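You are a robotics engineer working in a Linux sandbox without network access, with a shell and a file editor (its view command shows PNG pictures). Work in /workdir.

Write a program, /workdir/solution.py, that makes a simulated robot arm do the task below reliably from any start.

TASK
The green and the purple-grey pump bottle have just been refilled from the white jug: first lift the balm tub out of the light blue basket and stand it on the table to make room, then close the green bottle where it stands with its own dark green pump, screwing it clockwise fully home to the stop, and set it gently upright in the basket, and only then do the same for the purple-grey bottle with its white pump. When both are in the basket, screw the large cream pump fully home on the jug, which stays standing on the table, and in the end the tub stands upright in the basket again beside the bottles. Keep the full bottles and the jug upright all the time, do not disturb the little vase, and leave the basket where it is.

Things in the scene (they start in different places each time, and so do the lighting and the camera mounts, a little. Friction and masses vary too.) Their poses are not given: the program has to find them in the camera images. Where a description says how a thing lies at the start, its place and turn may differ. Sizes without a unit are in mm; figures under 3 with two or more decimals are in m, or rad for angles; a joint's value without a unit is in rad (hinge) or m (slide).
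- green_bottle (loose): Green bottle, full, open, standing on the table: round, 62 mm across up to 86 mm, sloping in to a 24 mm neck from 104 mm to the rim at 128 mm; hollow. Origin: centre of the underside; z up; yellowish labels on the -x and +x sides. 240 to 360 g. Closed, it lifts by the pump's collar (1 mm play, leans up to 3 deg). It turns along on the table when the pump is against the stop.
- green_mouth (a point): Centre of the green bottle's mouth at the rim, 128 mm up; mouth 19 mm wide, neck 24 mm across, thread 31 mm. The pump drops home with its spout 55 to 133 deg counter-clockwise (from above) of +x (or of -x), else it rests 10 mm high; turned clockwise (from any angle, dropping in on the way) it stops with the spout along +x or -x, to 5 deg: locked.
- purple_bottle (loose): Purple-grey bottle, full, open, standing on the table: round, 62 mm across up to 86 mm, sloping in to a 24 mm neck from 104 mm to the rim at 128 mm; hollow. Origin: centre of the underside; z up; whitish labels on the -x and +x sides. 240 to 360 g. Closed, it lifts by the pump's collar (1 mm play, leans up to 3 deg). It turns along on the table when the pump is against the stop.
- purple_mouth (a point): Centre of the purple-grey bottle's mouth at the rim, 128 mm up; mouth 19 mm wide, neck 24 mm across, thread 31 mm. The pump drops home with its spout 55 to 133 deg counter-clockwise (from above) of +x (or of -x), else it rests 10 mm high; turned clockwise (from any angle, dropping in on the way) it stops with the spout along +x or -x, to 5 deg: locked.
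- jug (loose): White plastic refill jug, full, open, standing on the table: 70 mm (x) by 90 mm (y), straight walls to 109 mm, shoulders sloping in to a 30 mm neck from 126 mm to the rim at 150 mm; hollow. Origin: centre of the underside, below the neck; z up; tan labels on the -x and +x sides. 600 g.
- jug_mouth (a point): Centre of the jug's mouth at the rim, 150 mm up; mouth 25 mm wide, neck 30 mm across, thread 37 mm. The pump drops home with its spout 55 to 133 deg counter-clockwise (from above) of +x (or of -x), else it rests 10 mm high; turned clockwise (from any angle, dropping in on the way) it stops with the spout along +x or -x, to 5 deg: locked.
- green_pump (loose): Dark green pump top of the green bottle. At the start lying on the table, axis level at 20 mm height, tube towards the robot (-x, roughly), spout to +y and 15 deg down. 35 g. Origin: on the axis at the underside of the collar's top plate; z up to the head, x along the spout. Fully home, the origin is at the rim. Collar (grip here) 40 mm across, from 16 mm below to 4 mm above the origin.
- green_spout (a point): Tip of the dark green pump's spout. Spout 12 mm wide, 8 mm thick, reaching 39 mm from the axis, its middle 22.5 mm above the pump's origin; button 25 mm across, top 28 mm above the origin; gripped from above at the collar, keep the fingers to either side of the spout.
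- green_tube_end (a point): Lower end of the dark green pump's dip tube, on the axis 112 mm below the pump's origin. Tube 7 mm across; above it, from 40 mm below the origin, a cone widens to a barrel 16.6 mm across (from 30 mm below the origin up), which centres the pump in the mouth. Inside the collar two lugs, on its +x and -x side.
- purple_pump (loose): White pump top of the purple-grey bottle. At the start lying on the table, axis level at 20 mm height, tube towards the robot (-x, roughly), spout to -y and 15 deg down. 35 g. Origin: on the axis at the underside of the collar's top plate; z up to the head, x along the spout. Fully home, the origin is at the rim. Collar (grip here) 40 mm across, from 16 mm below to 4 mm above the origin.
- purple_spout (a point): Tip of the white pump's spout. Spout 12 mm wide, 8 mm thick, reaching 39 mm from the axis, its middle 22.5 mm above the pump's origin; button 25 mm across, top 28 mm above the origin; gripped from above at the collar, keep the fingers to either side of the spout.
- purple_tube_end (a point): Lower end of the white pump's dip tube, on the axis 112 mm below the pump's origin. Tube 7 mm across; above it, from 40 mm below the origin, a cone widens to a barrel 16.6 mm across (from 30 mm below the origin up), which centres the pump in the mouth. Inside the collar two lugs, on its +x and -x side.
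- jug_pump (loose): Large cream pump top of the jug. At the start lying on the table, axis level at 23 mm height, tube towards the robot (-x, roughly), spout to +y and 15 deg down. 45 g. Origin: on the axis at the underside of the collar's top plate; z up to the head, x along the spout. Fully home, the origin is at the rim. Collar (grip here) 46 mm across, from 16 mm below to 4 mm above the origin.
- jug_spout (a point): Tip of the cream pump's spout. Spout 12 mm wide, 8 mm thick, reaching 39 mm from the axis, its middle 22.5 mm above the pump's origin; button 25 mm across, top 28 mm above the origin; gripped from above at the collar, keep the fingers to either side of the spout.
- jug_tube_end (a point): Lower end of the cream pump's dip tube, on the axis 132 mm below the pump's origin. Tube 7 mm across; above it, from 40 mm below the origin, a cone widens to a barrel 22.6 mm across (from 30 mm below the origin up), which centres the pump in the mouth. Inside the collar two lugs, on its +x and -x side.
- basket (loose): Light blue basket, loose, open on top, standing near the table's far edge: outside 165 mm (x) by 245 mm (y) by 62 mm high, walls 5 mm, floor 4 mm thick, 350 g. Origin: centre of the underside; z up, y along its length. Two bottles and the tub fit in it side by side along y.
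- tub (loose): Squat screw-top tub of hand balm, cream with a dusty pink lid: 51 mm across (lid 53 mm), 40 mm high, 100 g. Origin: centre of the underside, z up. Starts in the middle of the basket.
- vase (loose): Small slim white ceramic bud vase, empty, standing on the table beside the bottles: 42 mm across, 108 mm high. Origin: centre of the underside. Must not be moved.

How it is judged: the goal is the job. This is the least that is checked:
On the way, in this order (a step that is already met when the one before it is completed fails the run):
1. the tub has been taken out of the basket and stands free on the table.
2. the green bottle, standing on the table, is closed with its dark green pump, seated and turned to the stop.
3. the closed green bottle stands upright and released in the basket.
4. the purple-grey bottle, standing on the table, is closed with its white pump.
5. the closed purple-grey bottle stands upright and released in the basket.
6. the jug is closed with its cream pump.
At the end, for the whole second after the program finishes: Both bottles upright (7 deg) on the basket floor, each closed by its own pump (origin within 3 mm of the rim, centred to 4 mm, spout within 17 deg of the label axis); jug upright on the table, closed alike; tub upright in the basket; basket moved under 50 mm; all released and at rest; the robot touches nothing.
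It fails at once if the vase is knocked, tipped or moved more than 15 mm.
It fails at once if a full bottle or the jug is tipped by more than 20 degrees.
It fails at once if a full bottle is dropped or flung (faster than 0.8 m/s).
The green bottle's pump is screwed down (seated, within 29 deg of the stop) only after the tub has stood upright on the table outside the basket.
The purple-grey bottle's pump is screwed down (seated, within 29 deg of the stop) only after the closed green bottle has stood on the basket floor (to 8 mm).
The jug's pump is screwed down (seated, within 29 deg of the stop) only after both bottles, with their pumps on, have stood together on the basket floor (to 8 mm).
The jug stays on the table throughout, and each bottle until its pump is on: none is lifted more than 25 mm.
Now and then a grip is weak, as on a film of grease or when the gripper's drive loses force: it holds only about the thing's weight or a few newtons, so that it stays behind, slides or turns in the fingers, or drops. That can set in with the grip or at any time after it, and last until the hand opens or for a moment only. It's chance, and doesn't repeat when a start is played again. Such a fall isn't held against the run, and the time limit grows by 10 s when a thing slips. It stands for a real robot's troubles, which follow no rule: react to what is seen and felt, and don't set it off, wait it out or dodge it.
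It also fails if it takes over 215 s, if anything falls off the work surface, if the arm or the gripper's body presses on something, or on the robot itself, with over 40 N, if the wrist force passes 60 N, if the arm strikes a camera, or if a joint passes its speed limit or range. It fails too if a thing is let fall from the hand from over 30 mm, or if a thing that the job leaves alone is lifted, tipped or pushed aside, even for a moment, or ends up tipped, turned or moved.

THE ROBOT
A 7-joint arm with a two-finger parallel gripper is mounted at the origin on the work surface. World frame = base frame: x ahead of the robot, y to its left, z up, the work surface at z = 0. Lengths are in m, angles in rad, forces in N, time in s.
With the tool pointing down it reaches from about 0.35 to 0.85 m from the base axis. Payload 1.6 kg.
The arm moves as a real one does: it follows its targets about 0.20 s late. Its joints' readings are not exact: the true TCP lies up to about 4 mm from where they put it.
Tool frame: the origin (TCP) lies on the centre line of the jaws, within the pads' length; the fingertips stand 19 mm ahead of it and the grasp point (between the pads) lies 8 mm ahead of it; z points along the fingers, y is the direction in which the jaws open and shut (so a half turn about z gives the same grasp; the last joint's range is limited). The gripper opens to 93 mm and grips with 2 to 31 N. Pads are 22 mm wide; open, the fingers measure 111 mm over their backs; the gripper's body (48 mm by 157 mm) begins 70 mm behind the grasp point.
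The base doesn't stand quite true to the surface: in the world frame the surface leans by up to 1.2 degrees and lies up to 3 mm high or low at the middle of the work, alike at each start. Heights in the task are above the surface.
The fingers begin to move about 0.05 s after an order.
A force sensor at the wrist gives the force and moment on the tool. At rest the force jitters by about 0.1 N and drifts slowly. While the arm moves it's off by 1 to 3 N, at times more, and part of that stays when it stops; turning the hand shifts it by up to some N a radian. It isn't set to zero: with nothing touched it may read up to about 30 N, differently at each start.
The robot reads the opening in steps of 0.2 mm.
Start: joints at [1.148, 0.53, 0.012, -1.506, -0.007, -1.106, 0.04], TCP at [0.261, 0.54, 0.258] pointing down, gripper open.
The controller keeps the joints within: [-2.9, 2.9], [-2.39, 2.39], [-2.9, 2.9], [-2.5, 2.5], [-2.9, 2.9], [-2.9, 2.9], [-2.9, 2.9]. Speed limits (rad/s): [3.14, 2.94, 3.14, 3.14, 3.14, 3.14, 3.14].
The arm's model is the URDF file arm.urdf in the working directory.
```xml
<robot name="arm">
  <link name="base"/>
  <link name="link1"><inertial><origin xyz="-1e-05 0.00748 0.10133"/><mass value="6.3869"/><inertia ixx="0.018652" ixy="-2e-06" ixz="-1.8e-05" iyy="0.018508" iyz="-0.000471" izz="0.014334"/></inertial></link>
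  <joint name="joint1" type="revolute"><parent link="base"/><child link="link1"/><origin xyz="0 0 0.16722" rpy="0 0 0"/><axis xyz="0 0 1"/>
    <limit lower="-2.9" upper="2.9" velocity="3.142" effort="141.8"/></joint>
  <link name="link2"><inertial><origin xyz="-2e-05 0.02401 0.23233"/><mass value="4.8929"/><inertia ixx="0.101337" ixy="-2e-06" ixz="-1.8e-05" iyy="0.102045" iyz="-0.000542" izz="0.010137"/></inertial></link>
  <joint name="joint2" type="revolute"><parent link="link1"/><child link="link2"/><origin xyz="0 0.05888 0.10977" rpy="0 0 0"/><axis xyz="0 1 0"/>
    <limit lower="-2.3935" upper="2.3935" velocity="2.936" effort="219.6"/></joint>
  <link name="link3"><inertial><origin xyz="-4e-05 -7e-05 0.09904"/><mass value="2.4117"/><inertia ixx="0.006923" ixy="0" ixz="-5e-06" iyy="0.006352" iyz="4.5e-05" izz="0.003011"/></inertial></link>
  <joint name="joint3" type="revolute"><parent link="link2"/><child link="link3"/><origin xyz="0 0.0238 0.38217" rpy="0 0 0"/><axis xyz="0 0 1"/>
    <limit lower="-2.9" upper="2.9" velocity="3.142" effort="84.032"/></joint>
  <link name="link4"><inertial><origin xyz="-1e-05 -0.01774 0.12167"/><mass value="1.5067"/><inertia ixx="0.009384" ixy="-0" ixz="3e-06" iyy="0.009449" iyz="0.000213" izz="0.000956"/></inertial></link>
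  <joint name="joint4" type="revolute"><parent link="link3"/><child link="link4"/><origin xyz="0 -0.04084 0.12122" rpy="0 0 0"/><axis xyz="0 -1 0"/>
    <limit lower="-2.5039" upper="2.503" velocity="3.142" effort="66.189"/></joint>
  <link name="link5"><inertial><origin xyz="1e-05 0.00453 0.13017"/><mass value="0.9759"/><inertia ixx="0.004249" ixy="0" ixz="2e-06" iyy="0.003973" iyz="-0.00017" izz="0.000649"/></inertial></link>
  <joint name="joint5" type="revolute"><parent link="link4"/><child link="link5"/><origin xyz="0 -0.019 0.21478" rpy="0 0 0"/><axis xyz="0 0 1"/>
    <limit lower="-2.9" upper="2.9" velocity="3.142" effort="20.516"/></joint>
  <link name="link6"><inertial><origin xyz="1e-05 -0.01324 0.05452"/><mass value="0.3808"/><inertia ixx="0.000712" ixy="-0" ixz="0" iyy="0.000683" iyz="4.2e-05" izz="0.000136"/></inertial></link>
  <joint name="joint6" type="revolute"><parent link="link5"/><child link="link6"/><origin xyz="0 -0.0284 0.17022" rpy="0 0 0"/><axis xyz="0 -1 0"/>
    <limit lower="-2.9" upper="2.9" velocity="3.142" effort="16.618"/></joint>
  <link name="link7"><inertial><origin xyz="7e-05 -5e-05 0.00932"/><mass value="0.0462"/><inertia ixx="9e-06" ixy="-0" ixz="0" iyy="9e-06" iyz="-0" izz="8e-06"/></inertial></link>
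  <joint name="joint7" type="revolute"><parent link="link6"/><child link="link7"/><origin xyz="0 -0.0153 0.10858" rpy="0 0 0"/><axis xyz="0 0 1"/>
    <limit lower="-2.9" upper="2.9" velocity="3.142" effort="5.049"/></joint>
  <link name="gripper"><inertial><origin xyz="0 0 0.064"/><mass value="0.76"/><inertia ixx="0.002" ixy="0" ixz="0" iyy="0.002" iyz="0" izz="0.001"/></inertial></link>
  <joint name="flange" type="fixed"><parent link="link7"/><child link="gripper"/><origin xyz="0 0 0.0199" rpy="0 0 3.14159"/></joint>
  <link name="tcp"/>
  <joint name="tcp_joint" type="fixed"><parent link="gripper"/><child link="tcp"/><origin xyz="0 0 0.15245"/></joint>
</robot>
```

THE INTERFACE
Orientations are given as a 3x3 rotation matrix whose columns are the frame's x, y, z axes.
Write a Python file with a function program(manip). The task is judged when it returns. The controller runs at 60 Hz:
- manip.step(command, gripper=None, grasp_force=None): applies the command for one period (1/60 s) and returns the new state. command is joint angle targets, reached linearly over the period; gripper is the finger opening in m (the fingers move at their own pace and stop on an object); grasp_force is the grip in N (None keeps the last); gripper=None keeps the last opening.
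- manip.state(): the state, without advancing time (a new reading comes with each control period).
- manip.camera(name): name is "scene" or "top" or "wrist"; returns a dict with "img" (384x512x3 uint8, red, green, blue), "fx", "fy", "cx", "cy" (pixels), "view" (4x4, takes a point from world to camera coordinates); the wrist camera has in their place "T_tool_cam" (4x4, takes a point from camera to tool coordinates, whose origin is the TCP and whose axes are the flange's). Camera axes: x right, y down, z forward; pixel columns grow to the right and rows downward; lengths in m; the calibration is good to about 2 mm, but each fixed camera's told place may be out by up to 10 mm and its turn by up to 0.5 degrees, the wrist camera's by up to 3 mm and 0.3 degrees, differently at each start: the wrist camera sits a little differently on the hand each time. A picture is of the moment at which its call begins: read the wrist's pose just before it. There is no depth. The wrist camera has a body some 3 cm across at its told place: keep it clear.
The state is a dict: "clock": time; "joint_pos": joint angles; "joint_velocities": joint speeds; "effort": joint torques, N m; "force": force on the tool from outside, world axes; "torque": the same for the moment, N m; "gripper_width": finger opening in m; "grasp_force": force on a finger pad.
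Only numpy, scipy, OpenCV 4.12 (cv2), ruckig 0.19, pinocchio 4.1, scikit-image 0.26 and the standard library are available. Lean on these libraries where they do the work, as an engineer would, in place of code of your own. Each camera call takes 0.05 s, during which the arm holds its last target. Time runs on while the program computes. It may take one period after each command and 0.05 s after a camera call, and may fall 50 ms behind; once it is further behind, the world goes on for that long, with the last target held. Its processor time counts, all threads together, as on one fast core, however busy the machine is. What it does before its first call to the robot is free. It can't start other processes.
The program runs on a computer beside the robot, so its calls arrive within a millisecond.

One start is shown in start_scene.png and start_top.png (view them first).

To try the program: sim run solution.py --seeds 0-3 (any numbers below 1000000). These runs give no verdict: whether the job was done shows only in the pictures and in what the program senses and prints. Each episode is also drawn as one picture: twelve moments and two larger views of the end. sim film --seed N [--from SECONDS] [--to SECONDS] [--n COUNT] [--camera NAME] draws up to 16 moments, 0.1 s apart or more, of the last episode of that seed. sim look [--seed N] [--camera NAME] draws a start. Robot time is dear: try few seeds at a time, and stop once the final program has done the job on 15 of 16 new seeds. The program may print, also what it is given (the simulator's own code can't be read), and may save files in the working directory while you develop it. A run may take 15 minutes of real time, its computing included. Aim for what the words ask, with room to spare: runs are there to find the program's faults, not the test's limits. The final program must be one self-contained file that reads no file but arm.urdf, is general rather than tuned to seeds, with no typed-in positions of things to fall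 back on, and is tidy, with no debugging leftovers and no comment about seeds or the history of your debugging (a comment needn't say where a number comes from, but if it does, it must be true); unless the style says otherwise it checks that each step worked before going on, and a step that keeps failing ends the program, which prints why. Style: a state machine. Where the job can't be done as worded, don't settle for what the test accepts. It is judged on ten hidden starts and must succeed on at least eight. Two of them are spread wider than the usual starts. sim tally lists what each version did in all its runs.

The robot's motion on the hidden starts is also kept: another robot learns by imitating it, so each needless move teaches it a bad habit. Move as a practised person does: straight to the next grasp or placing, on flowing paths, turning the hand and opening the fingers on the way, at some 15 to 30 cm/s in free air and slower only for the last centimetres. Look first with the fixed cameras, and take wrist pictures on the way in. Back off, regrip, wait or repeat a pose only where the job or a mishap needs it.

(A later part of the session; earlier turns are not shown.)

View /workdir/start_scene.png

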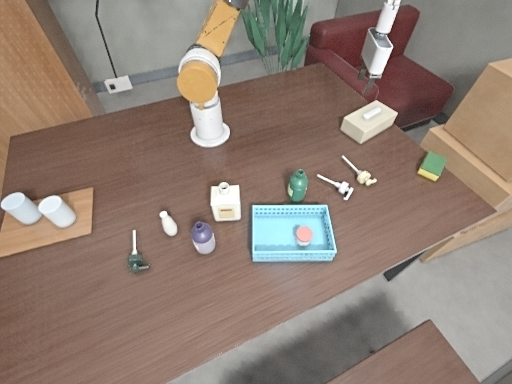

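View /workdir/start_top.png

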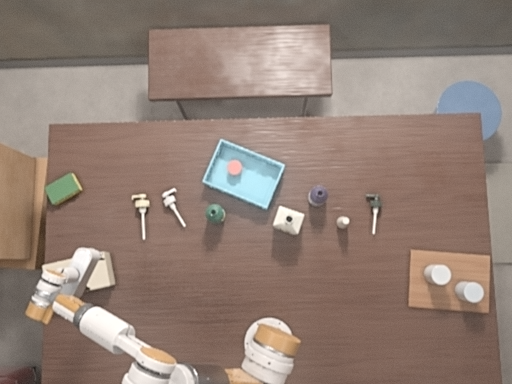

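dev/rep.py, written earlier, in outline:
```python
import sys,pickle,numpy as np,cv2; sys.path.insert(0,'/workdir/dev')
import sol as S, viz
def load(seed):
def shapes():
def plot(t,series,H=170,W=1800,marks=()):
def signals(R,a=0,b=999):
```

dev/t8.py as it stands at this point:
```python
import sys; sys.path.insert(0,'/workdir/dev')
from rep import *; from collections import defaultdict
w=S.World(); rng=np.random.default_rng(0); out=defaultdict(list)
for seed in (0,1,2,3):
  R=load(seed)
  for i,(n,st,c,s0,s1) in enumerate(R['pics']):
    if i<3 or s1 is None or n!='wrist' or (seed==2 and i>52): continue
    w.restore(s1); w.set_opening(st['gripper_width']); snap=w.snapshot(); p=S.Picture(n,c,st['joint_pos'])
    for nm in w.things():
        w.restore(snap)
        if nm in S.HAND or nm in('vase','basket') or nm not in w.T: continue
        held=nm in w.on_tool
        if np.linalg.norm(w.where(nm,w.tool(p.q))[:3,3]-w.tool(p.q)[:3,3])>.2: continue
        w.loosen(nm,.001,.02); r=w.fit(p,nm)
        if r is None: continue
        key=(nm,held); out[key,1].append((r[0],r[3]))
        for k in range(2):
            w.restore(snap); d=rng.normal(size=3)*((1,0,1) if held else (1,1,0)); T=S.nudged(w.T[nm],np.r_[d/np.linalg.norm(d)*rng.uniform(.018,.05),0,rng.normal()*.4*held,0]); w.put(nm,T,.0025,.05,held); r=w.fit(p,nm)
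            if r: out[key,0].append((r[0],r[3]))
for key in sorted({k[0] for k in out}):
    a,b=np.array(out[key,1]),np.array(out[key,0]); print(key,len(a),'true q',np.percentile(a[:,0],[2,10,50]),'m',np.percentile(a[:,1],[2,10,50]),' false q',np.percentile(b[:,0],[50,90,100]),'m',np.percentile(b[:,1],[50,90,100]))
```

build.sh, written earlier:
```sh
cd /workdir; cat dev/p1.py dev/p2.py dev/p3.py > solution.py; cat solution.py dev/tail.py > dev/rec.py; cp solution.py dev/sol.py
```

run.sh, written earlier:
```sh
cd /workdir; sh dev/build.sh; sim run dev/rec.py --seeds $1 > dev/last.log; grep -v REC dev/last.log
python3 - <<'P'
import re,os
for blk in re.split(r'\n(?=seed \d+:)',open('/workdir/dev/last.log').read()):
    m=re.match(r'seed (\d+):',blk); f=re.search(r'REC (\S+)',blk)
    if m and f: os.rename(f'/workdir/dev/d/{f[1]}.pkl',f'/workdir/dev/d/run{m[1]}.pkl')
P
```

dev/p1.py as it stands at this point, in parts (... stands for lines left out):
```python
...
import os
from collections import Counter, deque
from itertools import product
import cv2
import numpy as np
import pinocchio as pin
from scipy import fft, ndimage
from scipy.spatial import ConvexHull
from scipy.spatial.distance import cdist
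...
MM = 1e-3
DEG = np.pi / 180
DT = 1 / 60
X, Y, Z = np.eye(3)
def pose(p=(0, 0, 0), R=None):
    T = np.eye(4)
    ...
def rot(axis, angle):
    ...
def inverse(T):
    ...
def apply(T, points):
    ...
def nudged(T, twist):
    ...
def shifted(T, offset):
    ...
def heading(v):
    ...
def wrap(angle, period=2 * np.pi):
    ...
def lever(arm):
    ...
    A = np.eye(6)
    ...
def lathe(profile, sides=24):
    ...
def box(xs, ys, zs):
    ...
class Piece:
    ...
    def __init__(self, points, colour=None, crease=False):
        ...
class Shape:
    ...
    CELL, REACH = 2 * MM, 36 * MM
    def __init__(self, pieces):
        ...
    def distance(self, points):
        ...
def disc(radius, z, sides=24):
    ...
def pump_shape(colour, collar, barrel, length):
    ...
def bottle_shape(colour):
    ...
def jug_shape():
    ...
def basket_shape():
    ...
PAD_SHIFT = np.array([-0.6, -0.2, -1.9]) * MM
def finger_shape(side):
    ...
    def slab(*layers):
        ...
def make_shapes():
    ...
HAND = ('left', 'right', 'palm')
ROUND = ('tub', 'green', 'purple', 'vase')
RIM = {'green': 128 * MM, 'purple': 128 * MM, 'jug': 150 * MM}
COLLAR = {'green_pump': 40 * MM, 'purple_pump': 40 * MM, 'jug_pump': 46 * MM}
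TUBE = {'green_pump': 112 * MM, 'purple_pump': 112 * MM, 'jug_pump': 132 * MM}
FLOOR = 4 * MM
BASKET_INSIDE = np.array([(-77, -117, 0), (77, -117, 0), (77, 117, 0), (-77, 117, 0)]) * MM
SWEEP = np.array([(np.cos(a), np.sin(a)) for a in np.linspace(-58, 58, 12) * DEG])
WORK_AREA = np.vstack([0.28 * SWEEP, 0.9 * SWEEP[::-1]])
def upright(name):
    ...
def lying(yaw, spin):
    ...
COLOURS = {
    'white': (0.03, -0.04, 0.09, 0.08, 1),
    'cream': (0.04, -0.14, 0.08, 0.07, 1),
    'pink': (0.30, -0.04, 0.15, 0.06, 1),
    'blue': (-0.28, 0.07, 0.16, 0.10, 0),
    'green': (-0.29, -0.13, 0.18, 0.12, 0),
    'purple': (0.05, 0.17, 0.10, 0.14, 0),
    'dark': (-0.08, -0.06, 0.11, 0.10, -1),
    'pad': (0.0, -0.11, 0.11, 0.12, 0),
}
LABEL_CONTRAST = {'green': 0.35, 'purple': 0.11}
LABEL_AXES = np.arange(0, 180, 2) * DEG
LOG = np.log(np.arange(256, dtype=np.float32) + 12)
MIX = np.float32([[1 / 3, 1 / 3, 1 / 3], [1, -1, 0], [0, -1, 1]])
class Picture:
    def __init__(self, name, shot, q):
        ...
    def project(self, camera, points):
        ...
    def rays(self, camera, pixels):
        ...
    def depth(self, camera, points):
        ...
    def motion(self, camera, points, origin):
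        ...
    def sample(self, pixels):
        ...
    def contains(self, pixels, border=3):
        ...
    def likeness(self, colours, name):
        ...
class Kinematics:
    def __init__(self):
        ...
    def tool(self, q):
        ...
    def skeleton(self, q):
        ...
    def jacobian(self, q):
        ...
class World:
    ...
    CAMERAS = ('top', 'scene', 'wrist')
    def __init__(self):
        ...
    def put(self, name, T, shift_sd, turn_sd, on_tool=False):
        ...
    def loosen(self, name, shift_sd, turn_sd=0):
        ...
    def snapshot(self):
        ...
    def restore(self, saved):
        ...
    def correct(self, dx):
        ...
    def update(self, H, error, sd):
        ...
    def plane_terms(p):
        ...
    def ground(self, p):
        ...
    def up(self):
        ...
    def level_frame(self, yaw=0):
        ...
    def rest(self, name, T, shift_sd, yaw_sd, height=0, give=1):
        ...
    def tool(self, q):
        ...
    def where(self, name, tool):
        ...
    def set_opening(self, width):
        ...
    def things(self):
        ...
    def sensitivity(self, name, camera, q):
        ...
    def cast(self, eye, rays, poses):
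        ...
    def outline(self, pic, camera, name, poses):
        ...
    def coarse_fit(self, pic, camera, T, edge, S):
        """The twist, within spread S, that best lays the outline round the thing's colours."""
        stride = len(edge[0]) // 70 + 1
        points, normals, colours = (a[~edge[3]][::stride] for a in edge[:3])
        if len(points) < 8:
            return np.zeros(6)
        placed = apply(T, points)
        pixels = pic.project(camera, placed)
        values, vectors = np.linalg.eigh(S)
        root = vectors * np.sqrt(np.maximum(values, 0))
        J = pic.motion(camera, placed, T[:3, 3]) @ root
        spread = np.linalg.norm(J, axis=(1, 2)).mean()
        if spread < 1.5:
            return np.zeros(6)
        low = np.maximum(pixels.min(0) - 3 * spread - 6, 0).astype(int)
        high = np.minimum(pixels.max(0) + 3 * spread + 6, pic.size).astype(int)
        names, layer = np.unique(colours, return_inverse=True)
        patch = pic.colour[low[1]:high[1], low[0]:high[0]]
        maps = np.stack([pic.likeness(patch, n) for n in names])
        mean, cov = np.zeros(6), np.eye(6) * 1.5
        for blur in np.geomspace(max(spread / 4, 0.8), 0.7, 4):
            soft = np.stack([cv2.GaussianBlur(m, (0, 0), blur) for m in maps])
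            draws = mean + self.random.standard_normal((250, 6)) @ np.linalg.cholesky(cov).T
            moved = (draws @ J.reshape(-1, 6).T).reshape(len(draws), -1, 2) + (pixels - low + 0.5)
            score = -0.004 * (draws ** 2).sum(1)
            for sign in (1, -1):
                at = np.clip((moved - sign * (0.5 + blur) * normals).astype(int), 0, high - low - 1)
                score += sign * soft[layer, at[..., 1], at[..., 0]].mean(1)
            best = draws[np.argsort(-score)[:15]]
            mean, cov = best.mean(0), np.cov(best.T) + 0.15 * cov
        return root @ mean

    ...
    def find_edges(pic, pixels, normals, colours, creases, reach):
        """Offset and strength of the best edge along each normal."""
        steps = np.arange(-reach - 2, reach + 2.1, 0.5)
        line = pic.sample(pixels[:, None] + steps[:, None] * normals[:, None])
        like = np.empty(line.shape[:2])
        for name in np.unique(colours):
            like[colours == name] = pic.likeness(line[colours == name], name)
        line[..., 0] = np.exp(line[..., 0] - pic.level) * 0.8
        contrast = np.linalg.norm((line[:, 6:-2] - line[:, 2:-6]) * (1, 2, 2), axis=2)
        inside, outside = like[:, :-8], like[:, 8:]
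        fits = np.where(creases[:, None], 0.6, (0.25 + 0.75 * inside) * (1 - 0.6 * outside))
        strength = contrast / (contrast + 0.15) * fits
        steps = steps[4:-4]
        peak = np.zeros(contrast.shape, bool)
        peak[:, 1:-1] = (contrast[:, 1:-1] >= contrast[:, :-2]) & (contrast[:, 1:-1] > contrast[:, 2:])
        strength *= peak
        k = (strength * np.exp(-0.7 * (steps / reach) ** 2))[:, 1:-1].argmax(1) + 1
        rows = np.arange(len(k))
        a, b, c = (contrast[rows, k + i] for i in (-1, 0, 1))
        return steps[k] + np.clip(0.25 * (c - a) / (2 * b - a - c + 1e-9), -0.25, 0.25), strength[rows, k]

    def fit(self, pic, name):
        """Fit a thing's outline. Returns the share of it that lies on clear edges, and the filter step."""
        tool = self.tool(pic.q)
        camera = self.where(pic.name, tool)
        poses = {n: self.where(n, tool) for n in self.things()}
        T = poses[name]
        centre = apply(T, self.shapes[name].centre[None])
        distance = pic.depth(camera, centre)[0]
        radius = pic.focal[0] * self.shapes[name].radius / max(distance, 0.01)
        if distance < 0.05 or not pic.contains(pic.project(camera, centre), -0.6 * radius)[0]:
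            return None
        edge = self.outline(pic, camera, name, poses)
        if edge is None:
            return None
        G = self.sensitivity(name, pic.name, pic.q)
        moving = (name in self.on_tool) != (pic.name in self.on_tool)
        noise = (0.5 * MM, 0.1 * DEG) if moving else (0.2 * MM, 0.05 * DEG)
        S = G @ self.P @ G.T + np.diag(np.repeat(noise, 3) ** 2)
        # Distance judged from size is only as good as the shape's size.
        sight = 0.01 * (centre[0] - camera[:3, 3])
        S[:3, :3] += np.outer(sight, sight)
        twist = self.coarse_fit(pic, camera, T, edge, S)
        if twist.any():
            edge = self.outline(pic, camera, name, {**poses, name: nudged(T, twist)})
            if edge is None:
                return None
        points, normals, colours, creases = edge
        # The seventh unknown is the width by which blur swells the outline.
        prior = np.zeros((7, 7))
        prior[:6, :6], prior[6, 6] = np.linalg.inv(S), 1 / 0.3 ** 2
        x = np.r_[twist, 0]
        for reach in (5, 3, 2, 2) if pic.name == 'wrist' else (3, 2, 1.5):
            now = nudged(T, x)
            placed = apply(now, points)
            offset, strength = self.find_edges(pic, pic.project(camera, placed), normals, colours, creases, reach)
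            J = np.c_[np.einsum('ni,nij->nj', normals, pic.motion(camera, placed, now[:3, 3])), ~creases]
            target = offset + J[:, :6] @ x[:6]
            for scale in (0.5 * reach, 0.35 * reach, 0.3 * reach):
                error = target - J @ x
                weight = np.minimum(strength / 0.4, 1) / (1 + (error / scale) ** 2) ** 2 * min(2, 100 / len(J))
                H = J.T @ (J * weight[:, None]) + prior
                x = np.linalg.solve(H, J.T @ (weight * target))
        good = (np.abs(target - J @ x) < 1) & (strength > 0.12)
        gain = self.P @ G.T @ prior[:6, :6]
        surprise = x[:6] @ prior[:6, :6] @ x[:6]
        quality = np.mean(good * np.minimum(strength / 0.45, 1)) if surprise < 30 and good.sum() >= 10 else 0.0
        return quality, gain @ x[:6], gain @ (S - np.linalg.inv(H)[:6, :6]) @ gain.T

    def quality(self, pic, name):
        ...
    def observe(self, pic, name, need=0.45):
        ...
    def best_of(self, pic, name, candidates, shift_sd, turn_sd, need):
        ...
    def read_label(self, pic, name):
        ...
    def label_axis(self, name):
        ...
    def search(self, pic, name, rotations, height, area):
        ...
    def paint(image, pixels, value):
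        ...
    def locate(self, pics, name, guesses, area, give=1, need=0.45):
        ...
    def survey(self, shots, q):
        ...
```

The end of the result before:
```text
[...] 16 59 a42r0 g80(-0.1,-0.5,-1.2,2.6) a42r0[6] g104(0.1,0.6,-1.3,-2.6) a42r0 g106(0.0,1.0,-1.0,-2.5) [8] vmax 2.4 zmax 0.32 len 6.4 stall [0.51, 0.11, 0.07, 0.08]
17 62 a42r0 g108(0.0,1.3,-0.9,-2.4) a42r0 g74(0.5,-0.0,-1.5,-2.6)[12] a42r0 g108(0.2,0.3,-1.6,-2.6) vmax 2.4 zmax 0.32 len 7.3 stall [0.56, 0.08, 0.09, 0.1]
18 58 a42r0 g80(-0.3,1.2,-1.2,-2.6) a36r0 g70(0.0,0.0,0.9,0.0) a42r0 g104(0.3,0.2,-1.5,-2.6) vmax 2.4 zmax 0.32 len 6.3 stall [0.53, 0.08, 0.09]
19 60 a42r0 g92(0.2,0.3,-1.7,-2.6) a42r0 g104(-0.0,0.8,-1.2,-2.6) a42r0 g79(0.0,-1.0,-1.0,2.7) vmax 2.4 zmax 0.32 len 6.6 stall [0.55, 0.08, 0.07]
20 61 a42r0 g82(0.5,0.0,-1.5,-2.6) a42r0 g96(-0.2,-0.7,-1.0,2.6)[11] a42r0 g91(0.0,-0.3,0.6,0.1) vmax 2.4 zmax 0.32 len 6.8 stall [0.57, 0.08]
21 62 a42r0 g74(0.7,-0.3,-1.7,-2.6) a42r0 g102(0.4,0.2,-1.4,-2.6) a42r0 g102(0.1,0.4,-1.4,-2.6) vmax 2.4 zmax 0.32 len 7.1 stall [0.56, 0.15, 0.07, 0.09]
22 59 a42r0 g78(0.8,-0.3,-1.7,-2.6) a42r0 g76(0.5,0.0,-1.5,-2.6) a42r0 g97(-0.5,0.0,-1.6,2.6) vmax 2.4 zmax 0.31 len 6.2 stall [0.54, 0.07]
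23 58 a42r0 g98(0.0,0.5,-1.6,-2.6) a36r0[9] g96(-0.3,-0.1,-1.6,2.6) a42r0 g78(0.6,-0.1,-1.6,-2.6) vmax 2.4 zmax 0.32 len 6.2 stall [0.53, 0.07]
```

```bash
cd /workdir; sh dev/run.sh 4-7 | grep -v drawn
```

```text
seed 4: ran (83.51 s, 1.94 s of it while the program computed)
  peaks (forces smoothed over 0.04 s; joint_speed as a share of its limit): {'wrist_N': 17.2, 'joint_speed': 0.6}
  printed:
    screw green angle 81.13385973593377 felt [82.5] 21.0417
    29.1 s: insert_pump (purple_pump): the load is not where it was in the hand
    35.6 s: insert_pump (purple_pump): the load is not where it was in the hand
    39.0 s: insert_pump (purple_pump): the load is not where it was in the hand
    screw purple angle 85.2615810013706 felt [86.8] 54.0167
    screw jug angle 86.92189345417694 felt [86.8] 70.3917
    75.5 s: stand_tub (tub): the load is not where it was in the hand
    Traceback (most recent call last):
      File "/workdir/dev/rec.py", line 1773, in program
        J.run()
        ~~~~~^^
      File "/workdir/dev/rec.py", line 1163, in run
        state = state()
      File "/workdir/dev/rec.py", line 1768, in g
        notes.append((J.arm.state['clock'], n, J.to_close[:1], {k: int(v.argmax() * 2) for k, v in J.world.label_votes.items()})); rec('notes', notes[-1]); return f()
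                                                                                                                                                                   ~^^
      File "/workdir/dev/rec.py", line 1370, in stand_tub
        self.set_down('tub', lambda: self.slot('tub'), 0.085, ('basket',))
        ~~~~~~~~~~~~~^^^^^^^^^^^^^^^^^^^^^^^^^^^^^^^^^^^^^^^^^^^^^^^^^^^^^
      File "/workdir/dev/rec.py", line 1324, in set_down
        self.move(arm.solve(standing(yaw, -depth), q, world.joint_offset), arm.grip_width,
        ~~~~~~~~~^^^^^^^^^^^^^^^^^^^^^^^^^^^^^^^^^^^^^^^^^^^^^^^^^^^^^^^^^^^^^^^^^^^^^^^^^
      File "/workdir/dev/rec.py", line 1284, in move
        arm.follow(path, goal, lambda: self.look(*watch), marks, guard,
        ~~~~~~~~~~^^^^^^^^^^^^^^^^^^^^^^^^^^^^^^^^^^^^^^^^^^^^^^^^^^^^^
      File "/workdir/dev/rec.py", line 1063, in follow
        look()
        ~~~~^^
      File "/workdir/dev/rec.py", line 1284, in <lambda>
        arm.follow(path, goal, lambda: self.look(*watch), marks, guard,
                                       ~~~~~~~~~^^^^^^^^
      File "/workdir/dev/rec.py", line 1232, in look
        world, pic = self.world, self.arm.picture()
                                 ~~~~~~~~~~~~~~~~^^
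      File "/workdir/dev/rec.py", line 807, in picture
        return Picture(name, self.manip.camera(name), np.array(state['joint_pos']))
                             ~~~~~~~~~~~~~~~~~^^^^^^
      File "/workdir/dev/rec.py", line 1759, in camera
        after(); st = manip.state(); c = manip.camera(n); rec('pics', [n, st, c, J.world.snapshot(), None]); n_pics[0] += 1; dirty[0] = True; return c
                                                          ~~~^^^^^^^^^^^^^^^^^^^^^^^^^^^^^^^^^^^^^^^^^^^^^^
      File "/workdir/dev/rec.py", line 1751, in rec
        def rec(*x): pickle.dump(x, out); out.flush()
                     ~~~~~~~~~~~^^^^^^^^
    OSError: [Errno 27] File too large
    survey@0.0 grip_tub@0.4 stand_tub@5.0 pick_pump@8.1 insert_pump@11.1 grip_collar@15.9 screw@19.1 stow_bottle@21.0 pick_pump@24.3 insert_pump@28.1 recover@29.1 lay_down@29.2 find@32.0 pick_pump@32.9 insert_pump@34.7 recover@35.6 find@36.3 pick_pump@36.3 insert_pump@38.0 recover@39.0 lay_down@39.1 find@41.9 pick_pump@42.8 insert_pump@44.6 grip_collar@49.0 screw@52.0 stow_bottle@54.0 pick_pump@57.6 insert_pump@60.8 grip_collar@65.4 screw@68.4 grip_tub@70.8 stand_tub@74.4 recover@75.5 lay_down@75.6 find@78.3 grip_tub@79.1 stand_tub@80.7
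seed 5: ran (69.28 s, 0.72 s of it while the program computed)
  peaks (forces smoothed over 0.04 s; joint_speed as a share of its limit): {'wrist_N': 19.1, 'joint_speed': 0.59}
  printed:
    screw green angle 96.4292350340005 felt [101.5] 22.075
    22.1 s: screw (green_pump): the grip is too weak to be trusted
    screw green angle -8.78911132931706 felt [] 25.9833
    screw purple angle 80.69142214989844 felt [82.7] 42.5583
    screw jug angle 71.06366764506032 felt [73.2] 59.625
    Done after 68.0 s.
    survey@0.0 grip_tub@0.4 stand_tub@4.8 pick_pump@7.6 insert_pump@10.7 grip_collar@15.4 screw@19.8 recover@22.1 find@22.5 grip_collar@23.3 screw@24.9 stow_bottle@26.0 pick_pump@29.3 insert_pump@32.7 grip_collar@37.6 screw@40.6 stow_bottle@42.6 pick_pump@45.9 insert_pump@49.6 grip_collar@54.8 screw@57.7 grip_tub@60.0 stand_tub@63.1 finish@66.9
seed 6: ran (70.91 s, 1.74 s of it while the program computed)
  peaks (forces smoothed over 0.04 s; joint_speed as a share of its limit): {'wrist_N': 9.33, 'joint_speed': 0.59}
  printed:
    screw green angle 75.63813394916693 felt [80.5] 21.4
    29.2 s: insert_pump (purple_pump): the grip changed its width
    32.6 s: insert_pump (purple_pump): the load is not where it was in the hand
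    screw purple angle 81.47345470012702 felt [61.7] 42.6833
    52.8 s: insert_pump (jug_pump): the load is not where it was in the hand
    screw jug angle 69.05869874541094 felt [71.4] 62.1417
    Done after 69.6 s.
    survey@0.0 grip_tub@0.4 stand_tub@4.4 pick_pump@7.3 insert_pump@9.8 grip_collar@14.9 screw@19.4 stow_bottle@21.4 pick_pump@24.4 insert_pump@28.1 recover@29.2 find@29.9 pick_pump@29.9 insert_pump@31.6 recover@32.6 insert_pump@32.7 grip_collar@38.4 screw@41.4 stow_bottle@42.7 pick_pump@46.5 insert_pump@50.0 recover@52.8 insert_pump@52.9 grip_collar@57.3 screw@60.3 grip_tub@62.5 stand_tub@65.2 finish@68.2
seed 7: ran (80.11 s, 0.76 s of it while the program computed)
  peaks (forces smoothed over 0.04 s; joint_speed as a share of its limit): {'wrist_N': 15.61, 'joint_speed': 0.62}
  printed:
    screw green angle 80.01691266160988 felt [82.8] 22.1833
    22.2 s: screw (green_pump): the grip is too weak to be trusted
    screw green angle -5.663130773702309 felt [] 26.2333
    screw purple angle 103.98844636348282 felt [] 44.525
    44.5 s: screw (purple_pump): the wrist ran out of turn before the stop
    screw purple angle 15.79876565009116 felt [26.9] 50.475
    50.5 s: screw (purple_pump): the grip is too weak to be trusted
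    screw purple angle -15.431510537973342 felt [] 54.1667
    screw jug angle 75.47356338262024 felt [78.7] 70.5833
    Done after 78.8 s.
    survey@0.0 grip_tub@0.4 stand_tub@4.6 pick_pump@7.4 insert_pump@11.1 grip_collar@15.8 screw@20.2 recover@22.2 find@22.6 grip_collar@23.5 screw@25.0 stow_bottle@26.2 pick_pump@29.4 insert_pump@32.7 grip_collar@37.1 drop_pump_home@40.2 screw@43.0 recover@44.5 find@44.8 grip_collar@45.6 screw@49.0 recover@50.5 find@50.9 grip_collar@51.8 screw@53.3 stow_bottle@54.2 pick_pump@57.8 insert_pump@61.2 grip_collar@65.9 screw@68.6 grip_tub@71.0 stand_tub@73.5 finish@77.7
4 run
```

```bash
cd /workdir; python3 dev/rep.py sig 4 26 46 >/dev/null; python3 dev/rep.py pic 4 27 46 1 4; python3 -c "
import cv2; a=cv2.imread('dev/m.png'); cv2.imwrite('dev/m.png',cv2.resize(a,None,fx=.85,fy=.85,interpolation=cv2.INTER_AREA))"
cat > dev/ev.py <<'E'
import sys; sys.path.insert(0,'/workdir/dev')
from rep import *
for seed in eval(sys.argv[1]):
    R=load(seed); ev=[]; on=None; grip=False
    for q,g,s in R['steps']:
        hold=g<s['gripper_width']-.009 and s['gripper_width']>.003
        pass
    st=[(s['clock'],s['grasp_force'],s['gripper_width'],g) for q,g,s in R['steps']]; cur=None
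    for t,f,w,g in st:
        weak=g<w-.012 and f<12.5
        if weak and cur is None: cur=[t,f,f,w]
        elif weak: cur[1]=min(cur[1],f); cur[2]=f
        elif cur:
            n=[x for x in R['notes'] if x[0]<=cur[0]][-1]; ev.append(f'{n[1]}+{cur[0]-n[0]:.1f}@{cur[0]:.1f} for {t-cur[0]:.2f}s min{cur[1]:.1f} last{cur[2]:.1f} w{cur[3]*1000:.0f}>{w*1000:.0f}'); cur=None
    print(seed,*ev,sep='\n   ')
E
python3 dev/ev.py 'range(8)'
```

View /workdir/dev/m.png

View /workdir/dev/m2.png

```text
0
1
   insert_pump+0.2@27.0 for 7.72s min9.7 last9.7 w39>39
   screw+0.7@60.2 for 0.05s min4.5 last4.5 w46>45
2
   insert_pump+0.1@47.6 for 0.48s min11.3 last11.3 w45>45
3
4
   insert_pump+0.1@34.8 for 0.53s min0.0 last0.0 w39>10
5
6
   insert_pump+0.2@10.0 for 4.75s min12.0 last12.0 w39>39
   insert_pump+0.1@28.2 for 0.52s min0.0 last0.0 w39>8
7
```

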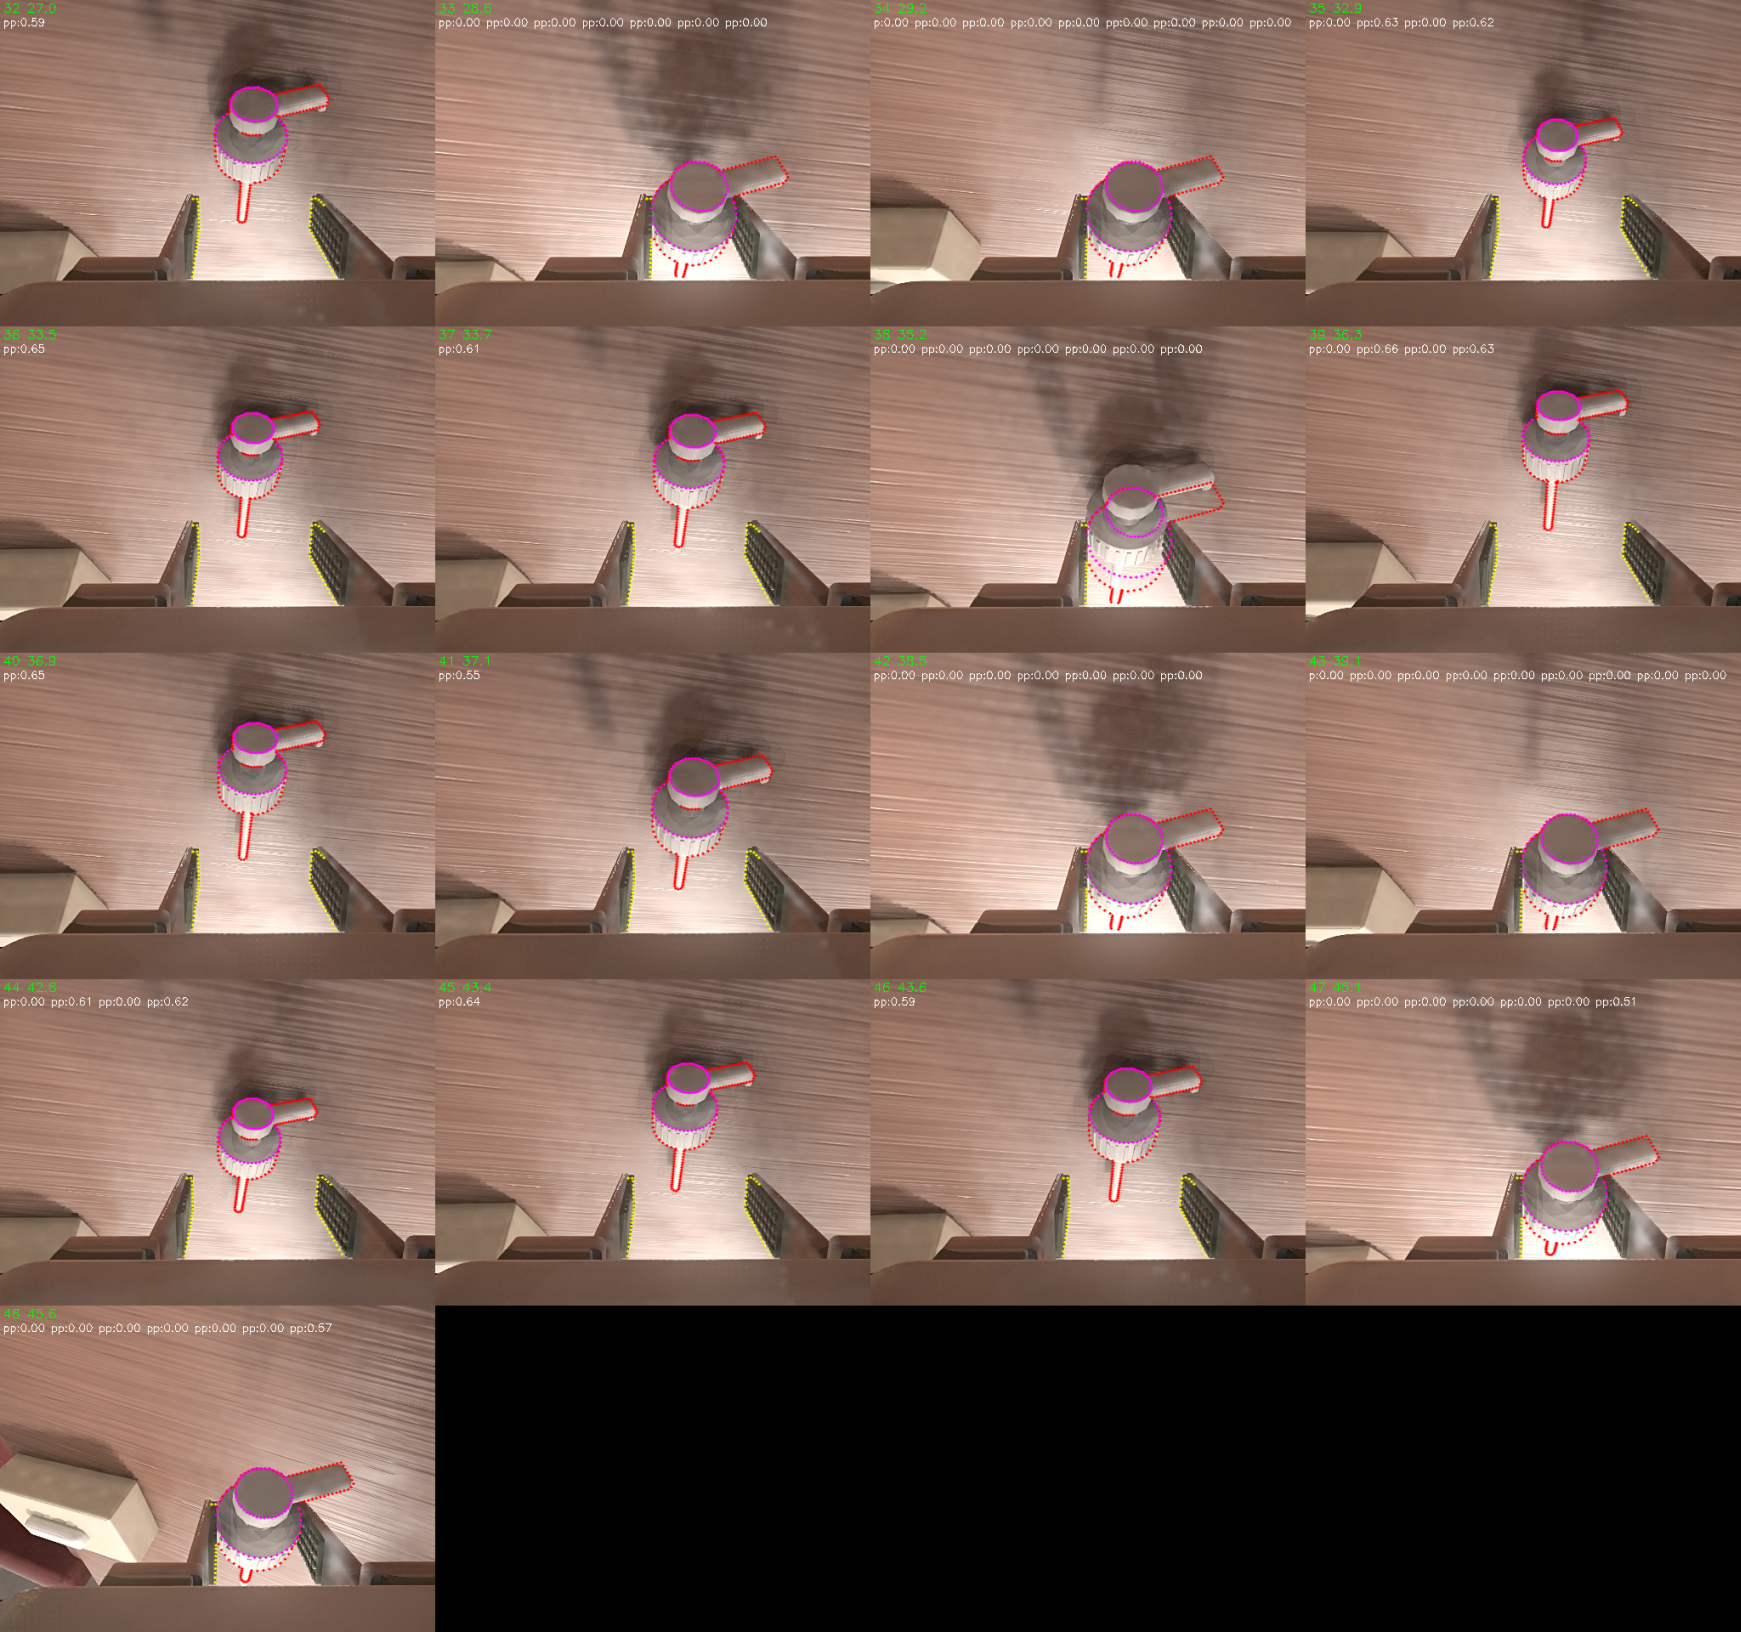

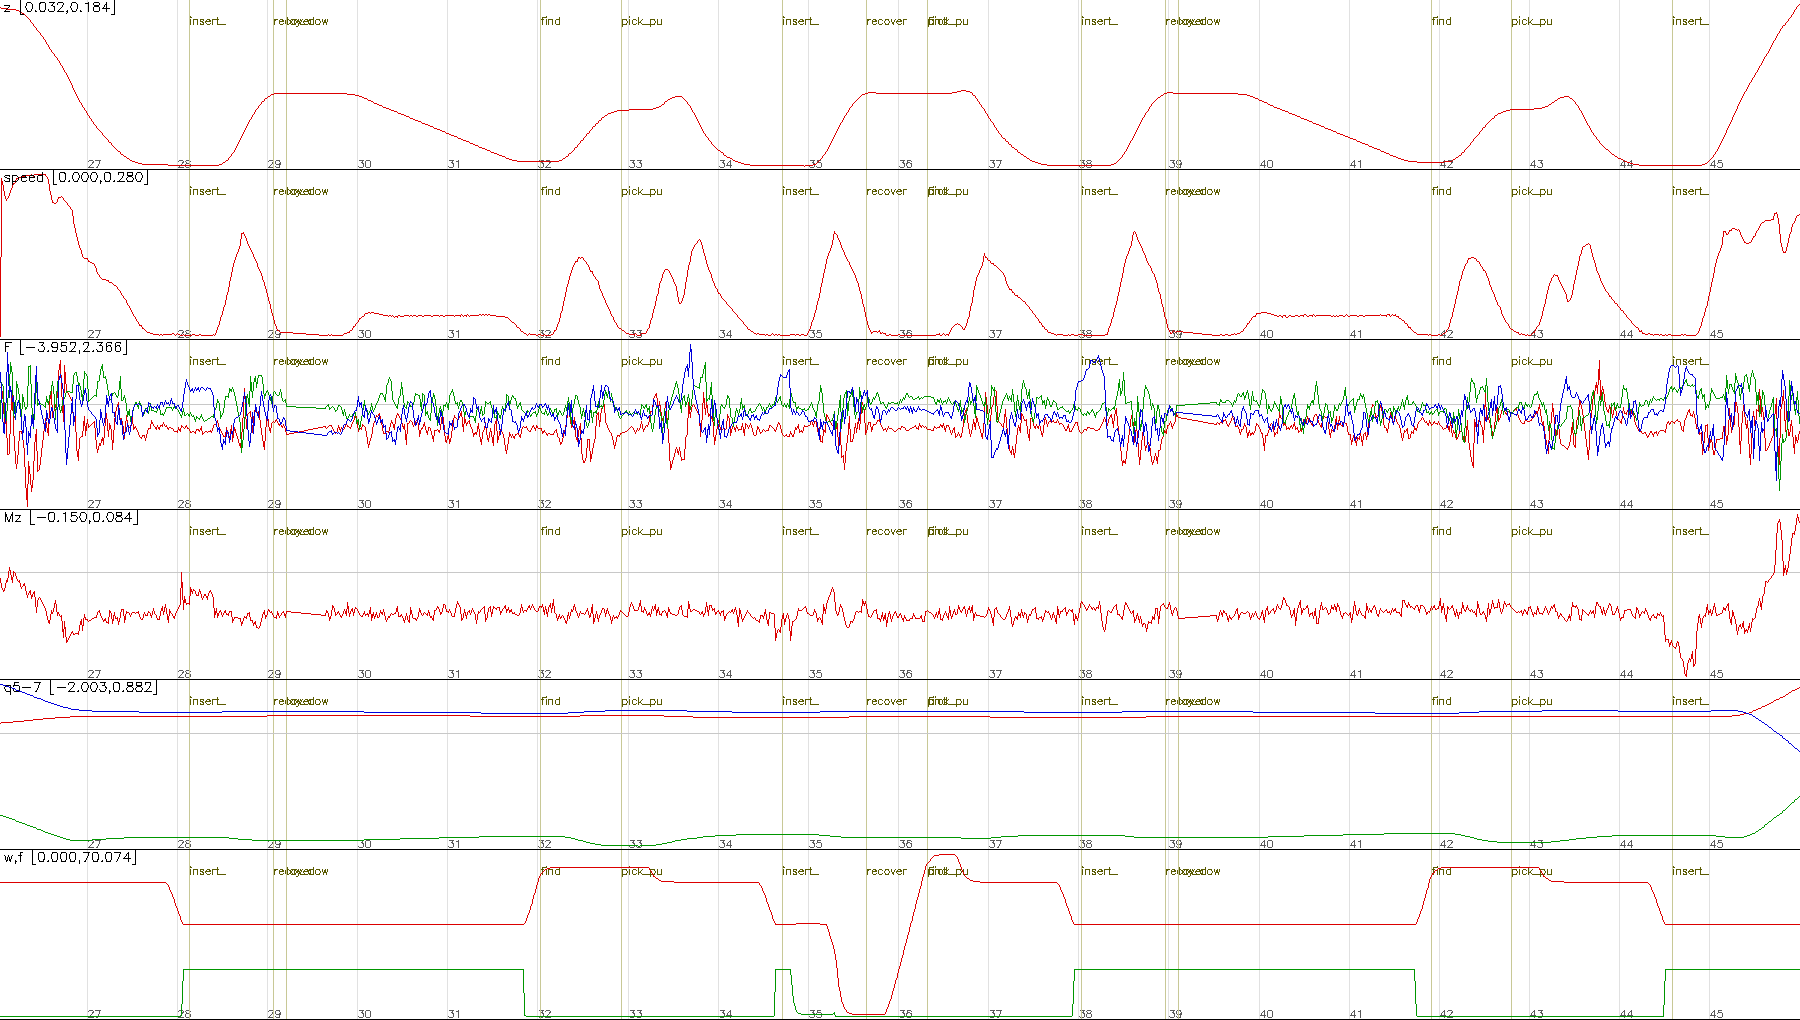

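```bash
cd /workdir; python3 - <<'E'
def sub(s,a,b):
    assert s.count(a)==1,(s.count(a),a); return s.replace(a,b)
s=open('dev/p1.py').read()
old=s[s.index('        """Offset and strength of the best edge'):s.index("    def fit(self")]
s=sub(s,old,'''        """Offset, strength and clarity of the best edge along each normal.

        An edge is clear if it runs the way the outline does, which wood grain seldom will,
        and strong if it also has contrast and the right colour on its inner side.
        """
        steps = np.arange(-reach - 2, reach + 2.1, 0.5)
        spots = pixels[:, None] + steps[:, None] * normals[:, None]
        aside = normals[:, None, ::-1] * (1, -1)
        lines = np.array([pic.sample(spots + s * aside) for s in (-1, 0, 1)])
        like = np.empty(spots.shape[:2])
        for name in np.unique(colours):
            like[colours == name] = pic.likeness(lines[1, colours == name], name)
        lines[..., 0] = np.exp(lines[..., 0] - pic.level) * 0.8
        lines *= np.float32([1, 2, 2])
        line, along = lines.mean(0), lines[2] - lines[0]
        contrast = np.linalg.norm(line[:, 6:-2] - line[:, 2:-6], axis=2)
        along = np.linalg.norm(along[:, 3:-5] + along[:, 5:-3], axis=2) / 2
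        clarity = contrast ** 2 / (contrast ** 2 + 4 * along ** 2 + 0.03 ** 2)
        fits = np.where(creases[:, None], 0.6, (0.25 + 0.75 * like[:, :-8]) * (1 - 0.6 * like[:, 8:]))
        peak = np.zeros(contrast.shape, bool)
        peak[:, 1:-1] = (contrast[:, 1:-1] >= contrast[:, :-2]) & (contrast[:, 1:-1] > contrast[:, 2:])
        strength = contrast / (contrast + 0.12) * fits * clarity * peak
        steps = steps[4:-4]
        k = (strength * np.exp(-0.7 * (steps / reach) ** 2))[:, 1:-1].argmax(1) + 1
        rows = np.arange(len(k))
        a, b, c = (contrast[rows, k + i] for i in (-1, 0, 1))
        offset = steps[k] + np.clip(0.25 * (c - a) / (2 * b - a - c + 1e-9), -0.25, 0.25)
        return offset, strength[rows, k], (clarity * peak)[rows, k]

''')
s=sub(s,"            offset, strength = self.find_edges(pic, pic.project(camera, placed), normals, colours, creases, reach)\n","            pixels = pic.project(camera, placed)\n            offset, strength, clarity = self.find_edges(pic, pixels, normals, colours, creases, reach)\n")
s=sub(s,"np.minimum(strength / 0.4, 1)","np.minimum(strength / 0.3, 1)")
s=sub(s,"        good = (np.abs(target - J @ x) < 1) & (strength > 0.12)\n","        good = np.abs(target - J @ x) < 1.2\n        self.dbg=(np.abs(target - J @ x),strength,clarity)\n")
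s=sub(s,"np.mean(good * np.minimum(strength / 0.45, 1))","np.mean(good * clarity)")
open('dev/p1.py','w').write(s)
E
sh dev/build.sh; cat > dev/t8.py <<'E'
import sys; sys.path.insert(0,'/workdir/dev')
from rep import *
w=S.World(); rng=np.random.default_rng(0); out=[]
for seed in eval(sys.argv[1]):
  R=load(seed)
  for i,(n,st,c,s0,s1) in enumerate(R['pics']):
    if i<3 or s1 is None or n!='wrist' or (seed==2 and i>52) or (seed==4 and i==38): continue
    w.restore(s1); w.set_opening(st['gripper_width']); snap=w.snapshot(); p=S.Picture(n,c,st['joint_pos'])
    for nm in w.things():
        w.restore(snap)
        if nm in S.HAND or nm in('vase','basket') or nm not in w.T: continue
        held=nm in w.on_tool
        if np.linalg.norm(w.where(nm,w.tool(p.q))[:3,3]-w.tool(p.q)[:3,3])>.2: continue
        w.loosen(nm,.001,.02); r=w.fit(p,nm)
        if r is None or len(w.dbg[0])<25: continue
        out.append((nm,held,1,seed,i,w.dbg))
        for k in range(2):
            w.restore(snap); d=rng.normal(size=3)*((1,0,1) if held else (1,1,0)); T=S.nudged(w.T[nm],np.r_[d/np.linalg.norm(d)*rng.uniform(.018,.05),0,rng.normal()*.4*held,0]); w.put(nm,T,.0025,.05,held); r=w.fit(p,nm)
            if r and len(w.dbg[0])>25: out.append((nm,held,0,seed,i,w.dbg))
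pickle.dump(out,open(f'/workdir/dev/d/q{sys.argv[2]}.pkl','wb'))
E
export OMP_NUM_THREADS=1; for k in 0 1 2 3; do python3 dev/t8.py "[$k,$k+4]" $k & done; wait
cat > dev/t9.py <<'E'
import pickle,numpy as np
np.set_printoptions(precision=2,suppress=True,linewidth=170)
O=sum([pickle.load(open(f'/workdir/dev/d/q{k}.pkl','rb')) for k in range(4)],[])
for name,f in dict(clar=lambda e,s,c:np.mean((e<1.2)*c),s15=lambda e,s,c:np.mean((e<1.2)*c*np.minimum(s/.15,1)),s3=lambda e,s,c:np.mean((e<1.2)*np.minimum(s/.3,1))).items():
    print(name)
    for key in [('pump',False),('pump',True),('bottle',False),('bottle',True),('tub',False),('tub',True)]:
        sel=[o for o in O if ('pump' if 'pump' in o[0] else 'bottle' if o[0] in('green','purple') else o[0],o[1])==key]
        a=[f(*o[5]) for o in sel if o[2]]; b=[f(*o[5]) for o in sel if not o[2]]
        print('  ',key,len(a),np.percentile(a,[0,1,3,10,50]),np.percentile(b,[50,90,97,99,100]))
f=lambda e,s,c:np.mean((e<1.2)*c)
print(sorted([(round(float(f(*o[5])),2),o[0],o[3],o[4]) for o in O if o[2] and o[1]])[:14])
E
python3 dev/t9.py; python3 - <<'E'
import sys; sys.path.insert(0,'/workdir/dev')
from rep import *
for seed in (0,3,4,5,6,7):
    R=load(seed); N=R['notes']
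    for a,b in zip(N,N[1:]):
        if a[1]=='screw':
            ws=[s['gripper_width']*1000 for q,g,s in R['steps'] if a[0]<s['clock']<b[0]]; p=[p for p in R['pics'] if a[0]<p[1]['clock']<=b[0]][0]; nm=a[2][0]+'_pump'
            print(seed,nm,np.round(ws[::len(ws)//6],1),[round(np.degrees(S.wrap(S.heading(s[0][nm][:3,0]),np.pi)),1) for s in p[3:] if nm in s[1]], p[3][0][nm][:3,3]*1000)
E
```

```text
clar
   ('pump', False) 287 [0.49 0.52 0.6  0.66 0.73] [0.23 0.34 0.42 0.5  0.67]
   ('pump', True) 228 [0.54 0.57 0.59 0.62 0.69] [0.26 0.34 0.41 0.44 0.55]
   ('bottle', False) 102 [0.59 0.63 0.68 0.73 0.84] [0.24 0.38 0.5  0.57 0.67]
   ('bottle', True) 60 [0.48 0.49 0.51 0.56 0.74] [0.27 0.43 0.56 0.63 0.68]
   ('tub', False) 68 [0.48 0.51 0.59 0.64 0.83] [0.15 0.25 0.37 0.52 0.59]
   ('tub', True) 57 [0.47 0.49 0.54 0.72 0.81] [0.21 0.45 0.56 0.62 0.72]
s15
   ('pump', False) 287 [0.46 0.5  0.58 0.65 0.72] [0.14 0.26 0.36 0.46 0.66]
   ('pump', True) 228 [0.53 0.55 0.58 0.6  0.67] [0.18 0.28 0.36 0.4  0.52]
   ('bottle', False) 102 [0.59 0.63 0.66 0.72 0.84] [0.14 0.3  0.45 0.54 0.65]
   ('bottle', True) 60 [0.42 0.44 0.48 0.55 0.73] [0.19 0.4  0.53 0.6  0.68]
   ('tub', False) 68 [0.44 0.48 0.55 0.6  0.82] [0.04 0.15 0.28 0.46 0.53]
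   ('tub', True) 57 [0.45 0.46 0.51 0.69 0.78] [0.11 0.41 0.52 0.55 0.72]
s3
   ('pump', False) 287 [0.52 0.56 0.65 0.69 0.79] [0.16 0.28 0.36 0.47 0.72]
   ('pump', True) 228 [0.55 0.57 0.62 0.66 0.74] [0.2  0.32 0.39 0.45 0.56]
   ('bottle', False) 102 [0.57 0.57 0.63 0.71 0.85] [0.15 0.31 0.45 0.61 0.71]
   ('bottle', True) 60 [0.42 0.44 0.46 0.54 0.72] [0.21 0.43 0.55 0.64 0.7 ]
   ('tub', False) 68 [0.47 0.47 0.5  0.58 0.79] [0.05 0.13 0.28 0.43 0.51]
   ('tub', True) 57 [0.47 0.48 0.53 0.59 0.73] [0.1  0.36 0.48 0.59 0.76]
[(0.47, 'tub', 4, 10), (0.48, 'purple', 0, 46), (0.49, 'purple', 1, 40), (0.51, 'tub', 4, 80), (0.52, 'green', 4, 28), (0.53, 'green', 1, 23), (0.54, 'green_pump', 5, 29), (0.54, 'green_pump', 7, 32), (0.55, 'purple', 6, 48), (0.55, 'tub', 4, 9), (0.56, 'green', 6, 26), (0.56, 'purple', 7, 57), (0.57, 'green', 6, 25), (0.57, 'green_pump', 3, 26)]
0 green_pump [39.6 39.6 39.6 39.6 39.6 39.6 39.6] [np.float64(-0.0), np.float64(1.3)] [-0.14  0.06  2.32]
0 purple_pump [39.6 39.6 39.6 39.6 39.6 39.6 39.6] [np.float64(0.0), np.float64(-0.4)] [-0.11 -0.02  2.3 ]
0 jug_pump [45.8 45.8 45.8 45.8 45.8 45.8 53.4] [np.float64(0.0), np.float64(-1.2)] [-0.19  0.05  2.35]
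3 green_pump [39.6 39.6 39.6 39.6 39.6 39.6] [np.float64(0.0), np.float64(-1.4)] [-0.23  0.01  2.34]
3 purple_pump [40.1 40.1 40.1 40.1 40.1 40.1] [np.float64(0.0), np.float64(1.9)] [-0.09 -0.17  2.23]
3 purple_pump [39.6 39.6 39.6 39.6 39.6 39.6 39.6] [np.float64(0.0), np.float64(0.3)] [-0.14  0.01  2.37]
3 jug_pump [46.  46.  46.  46.  46.  46.  55.9] [np.float64(0.0), np.float64(-1.5)] [0.19 0.06 2.23]
4 green_pump [39.6 39.6 39.6 39.6 39.6 39.6 39.6] [np.float64(0.0), np.float64(0.6)] [-0.21  0.04  2.41]
4 purple_pump [39.6 39.6 39.6 39.6 39.6 39.6 39.6] [np.float64(0.0), np.float64(-0.1)] [-0.   -0.01  2.27]
4 jug_pump [45.8 45.8 45.8 45.8 45.8 45.8 53.4] [np.float64(0.0)] [-0.07 -0.03  2.36]
5 green_pump [39.6 39.6 39.6 39.6 39.6 39.6 39.6] [np.float64(-0.0)] [0.1 0.1 2.4]
5 green_pump [39.6 39.6 39.6 39.6 39.6 39.6] [np.float64(0.0), np.float64(1.4)] [-0.24  0.01  2.38]
5 purple_pump [39.6 39.6 39.6 39.6 39.6 39.6 39.6] [np.float64(0.0), np.float64(1.1)] [-0.1  -0.05  2.28]
5 jug_pump [45.8 45.8 45.8 45.8 45.8 45.8 53.4] [np.float64(-0.0)] [-0.02  0.08  2.36]
6 green_pump [39.6 39.6 39.6 39.6 39.6 39.6] [np.float64(-0.0), np.float64(0.2)] [0.14 0.04 2.34]
6 purple_pump [39.6 39.6 39.6 39.6 39.6 39.6 39.6] [np.float64(0.0), np.float64(-0.2)] [-0.07 -0.06  2.42]
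6 jug_pump [45.8 45.8 45.8 45.8 45.8 45.8 55.6] [np.float64(0.0)] [0.02 0.05 2.35]
7 green_pump [39.6 39.6 39.6 39.6 39.6 39.6 39.6] [np.float64(-0.0)] [0.04 0.05 2.37]
7 green_pump [39.6 39.6 39.6 39.6 39.6 39.6] [np.float64(0.0), np.float64(0.2)] [-0.17  0.02  2.37]
7 purple_pump [40.3 40.3 40.3 40.3 40.3 40.3 40.3] [np.float64(0.0)] [-0.12  0.24  2.29]
7 purple_pump [39.6 39.6 39.6 39.6 39.6 39.6 39.6] [np.float64(0.0)] [-0.16  0.01  2.37]
7 purple_pump [39.6 39.6 39.6 39.6 39.6 39.6 39.6] [np.float64(0.0), np.float64(0.4)] [-0.07  0.01  2.36]
7 jug_pump [45.8 45.8 45.8 45.8 45.8 45.8 53.4] [np.float64(0.0)] [ 0.17 -0.08  2.32]
```

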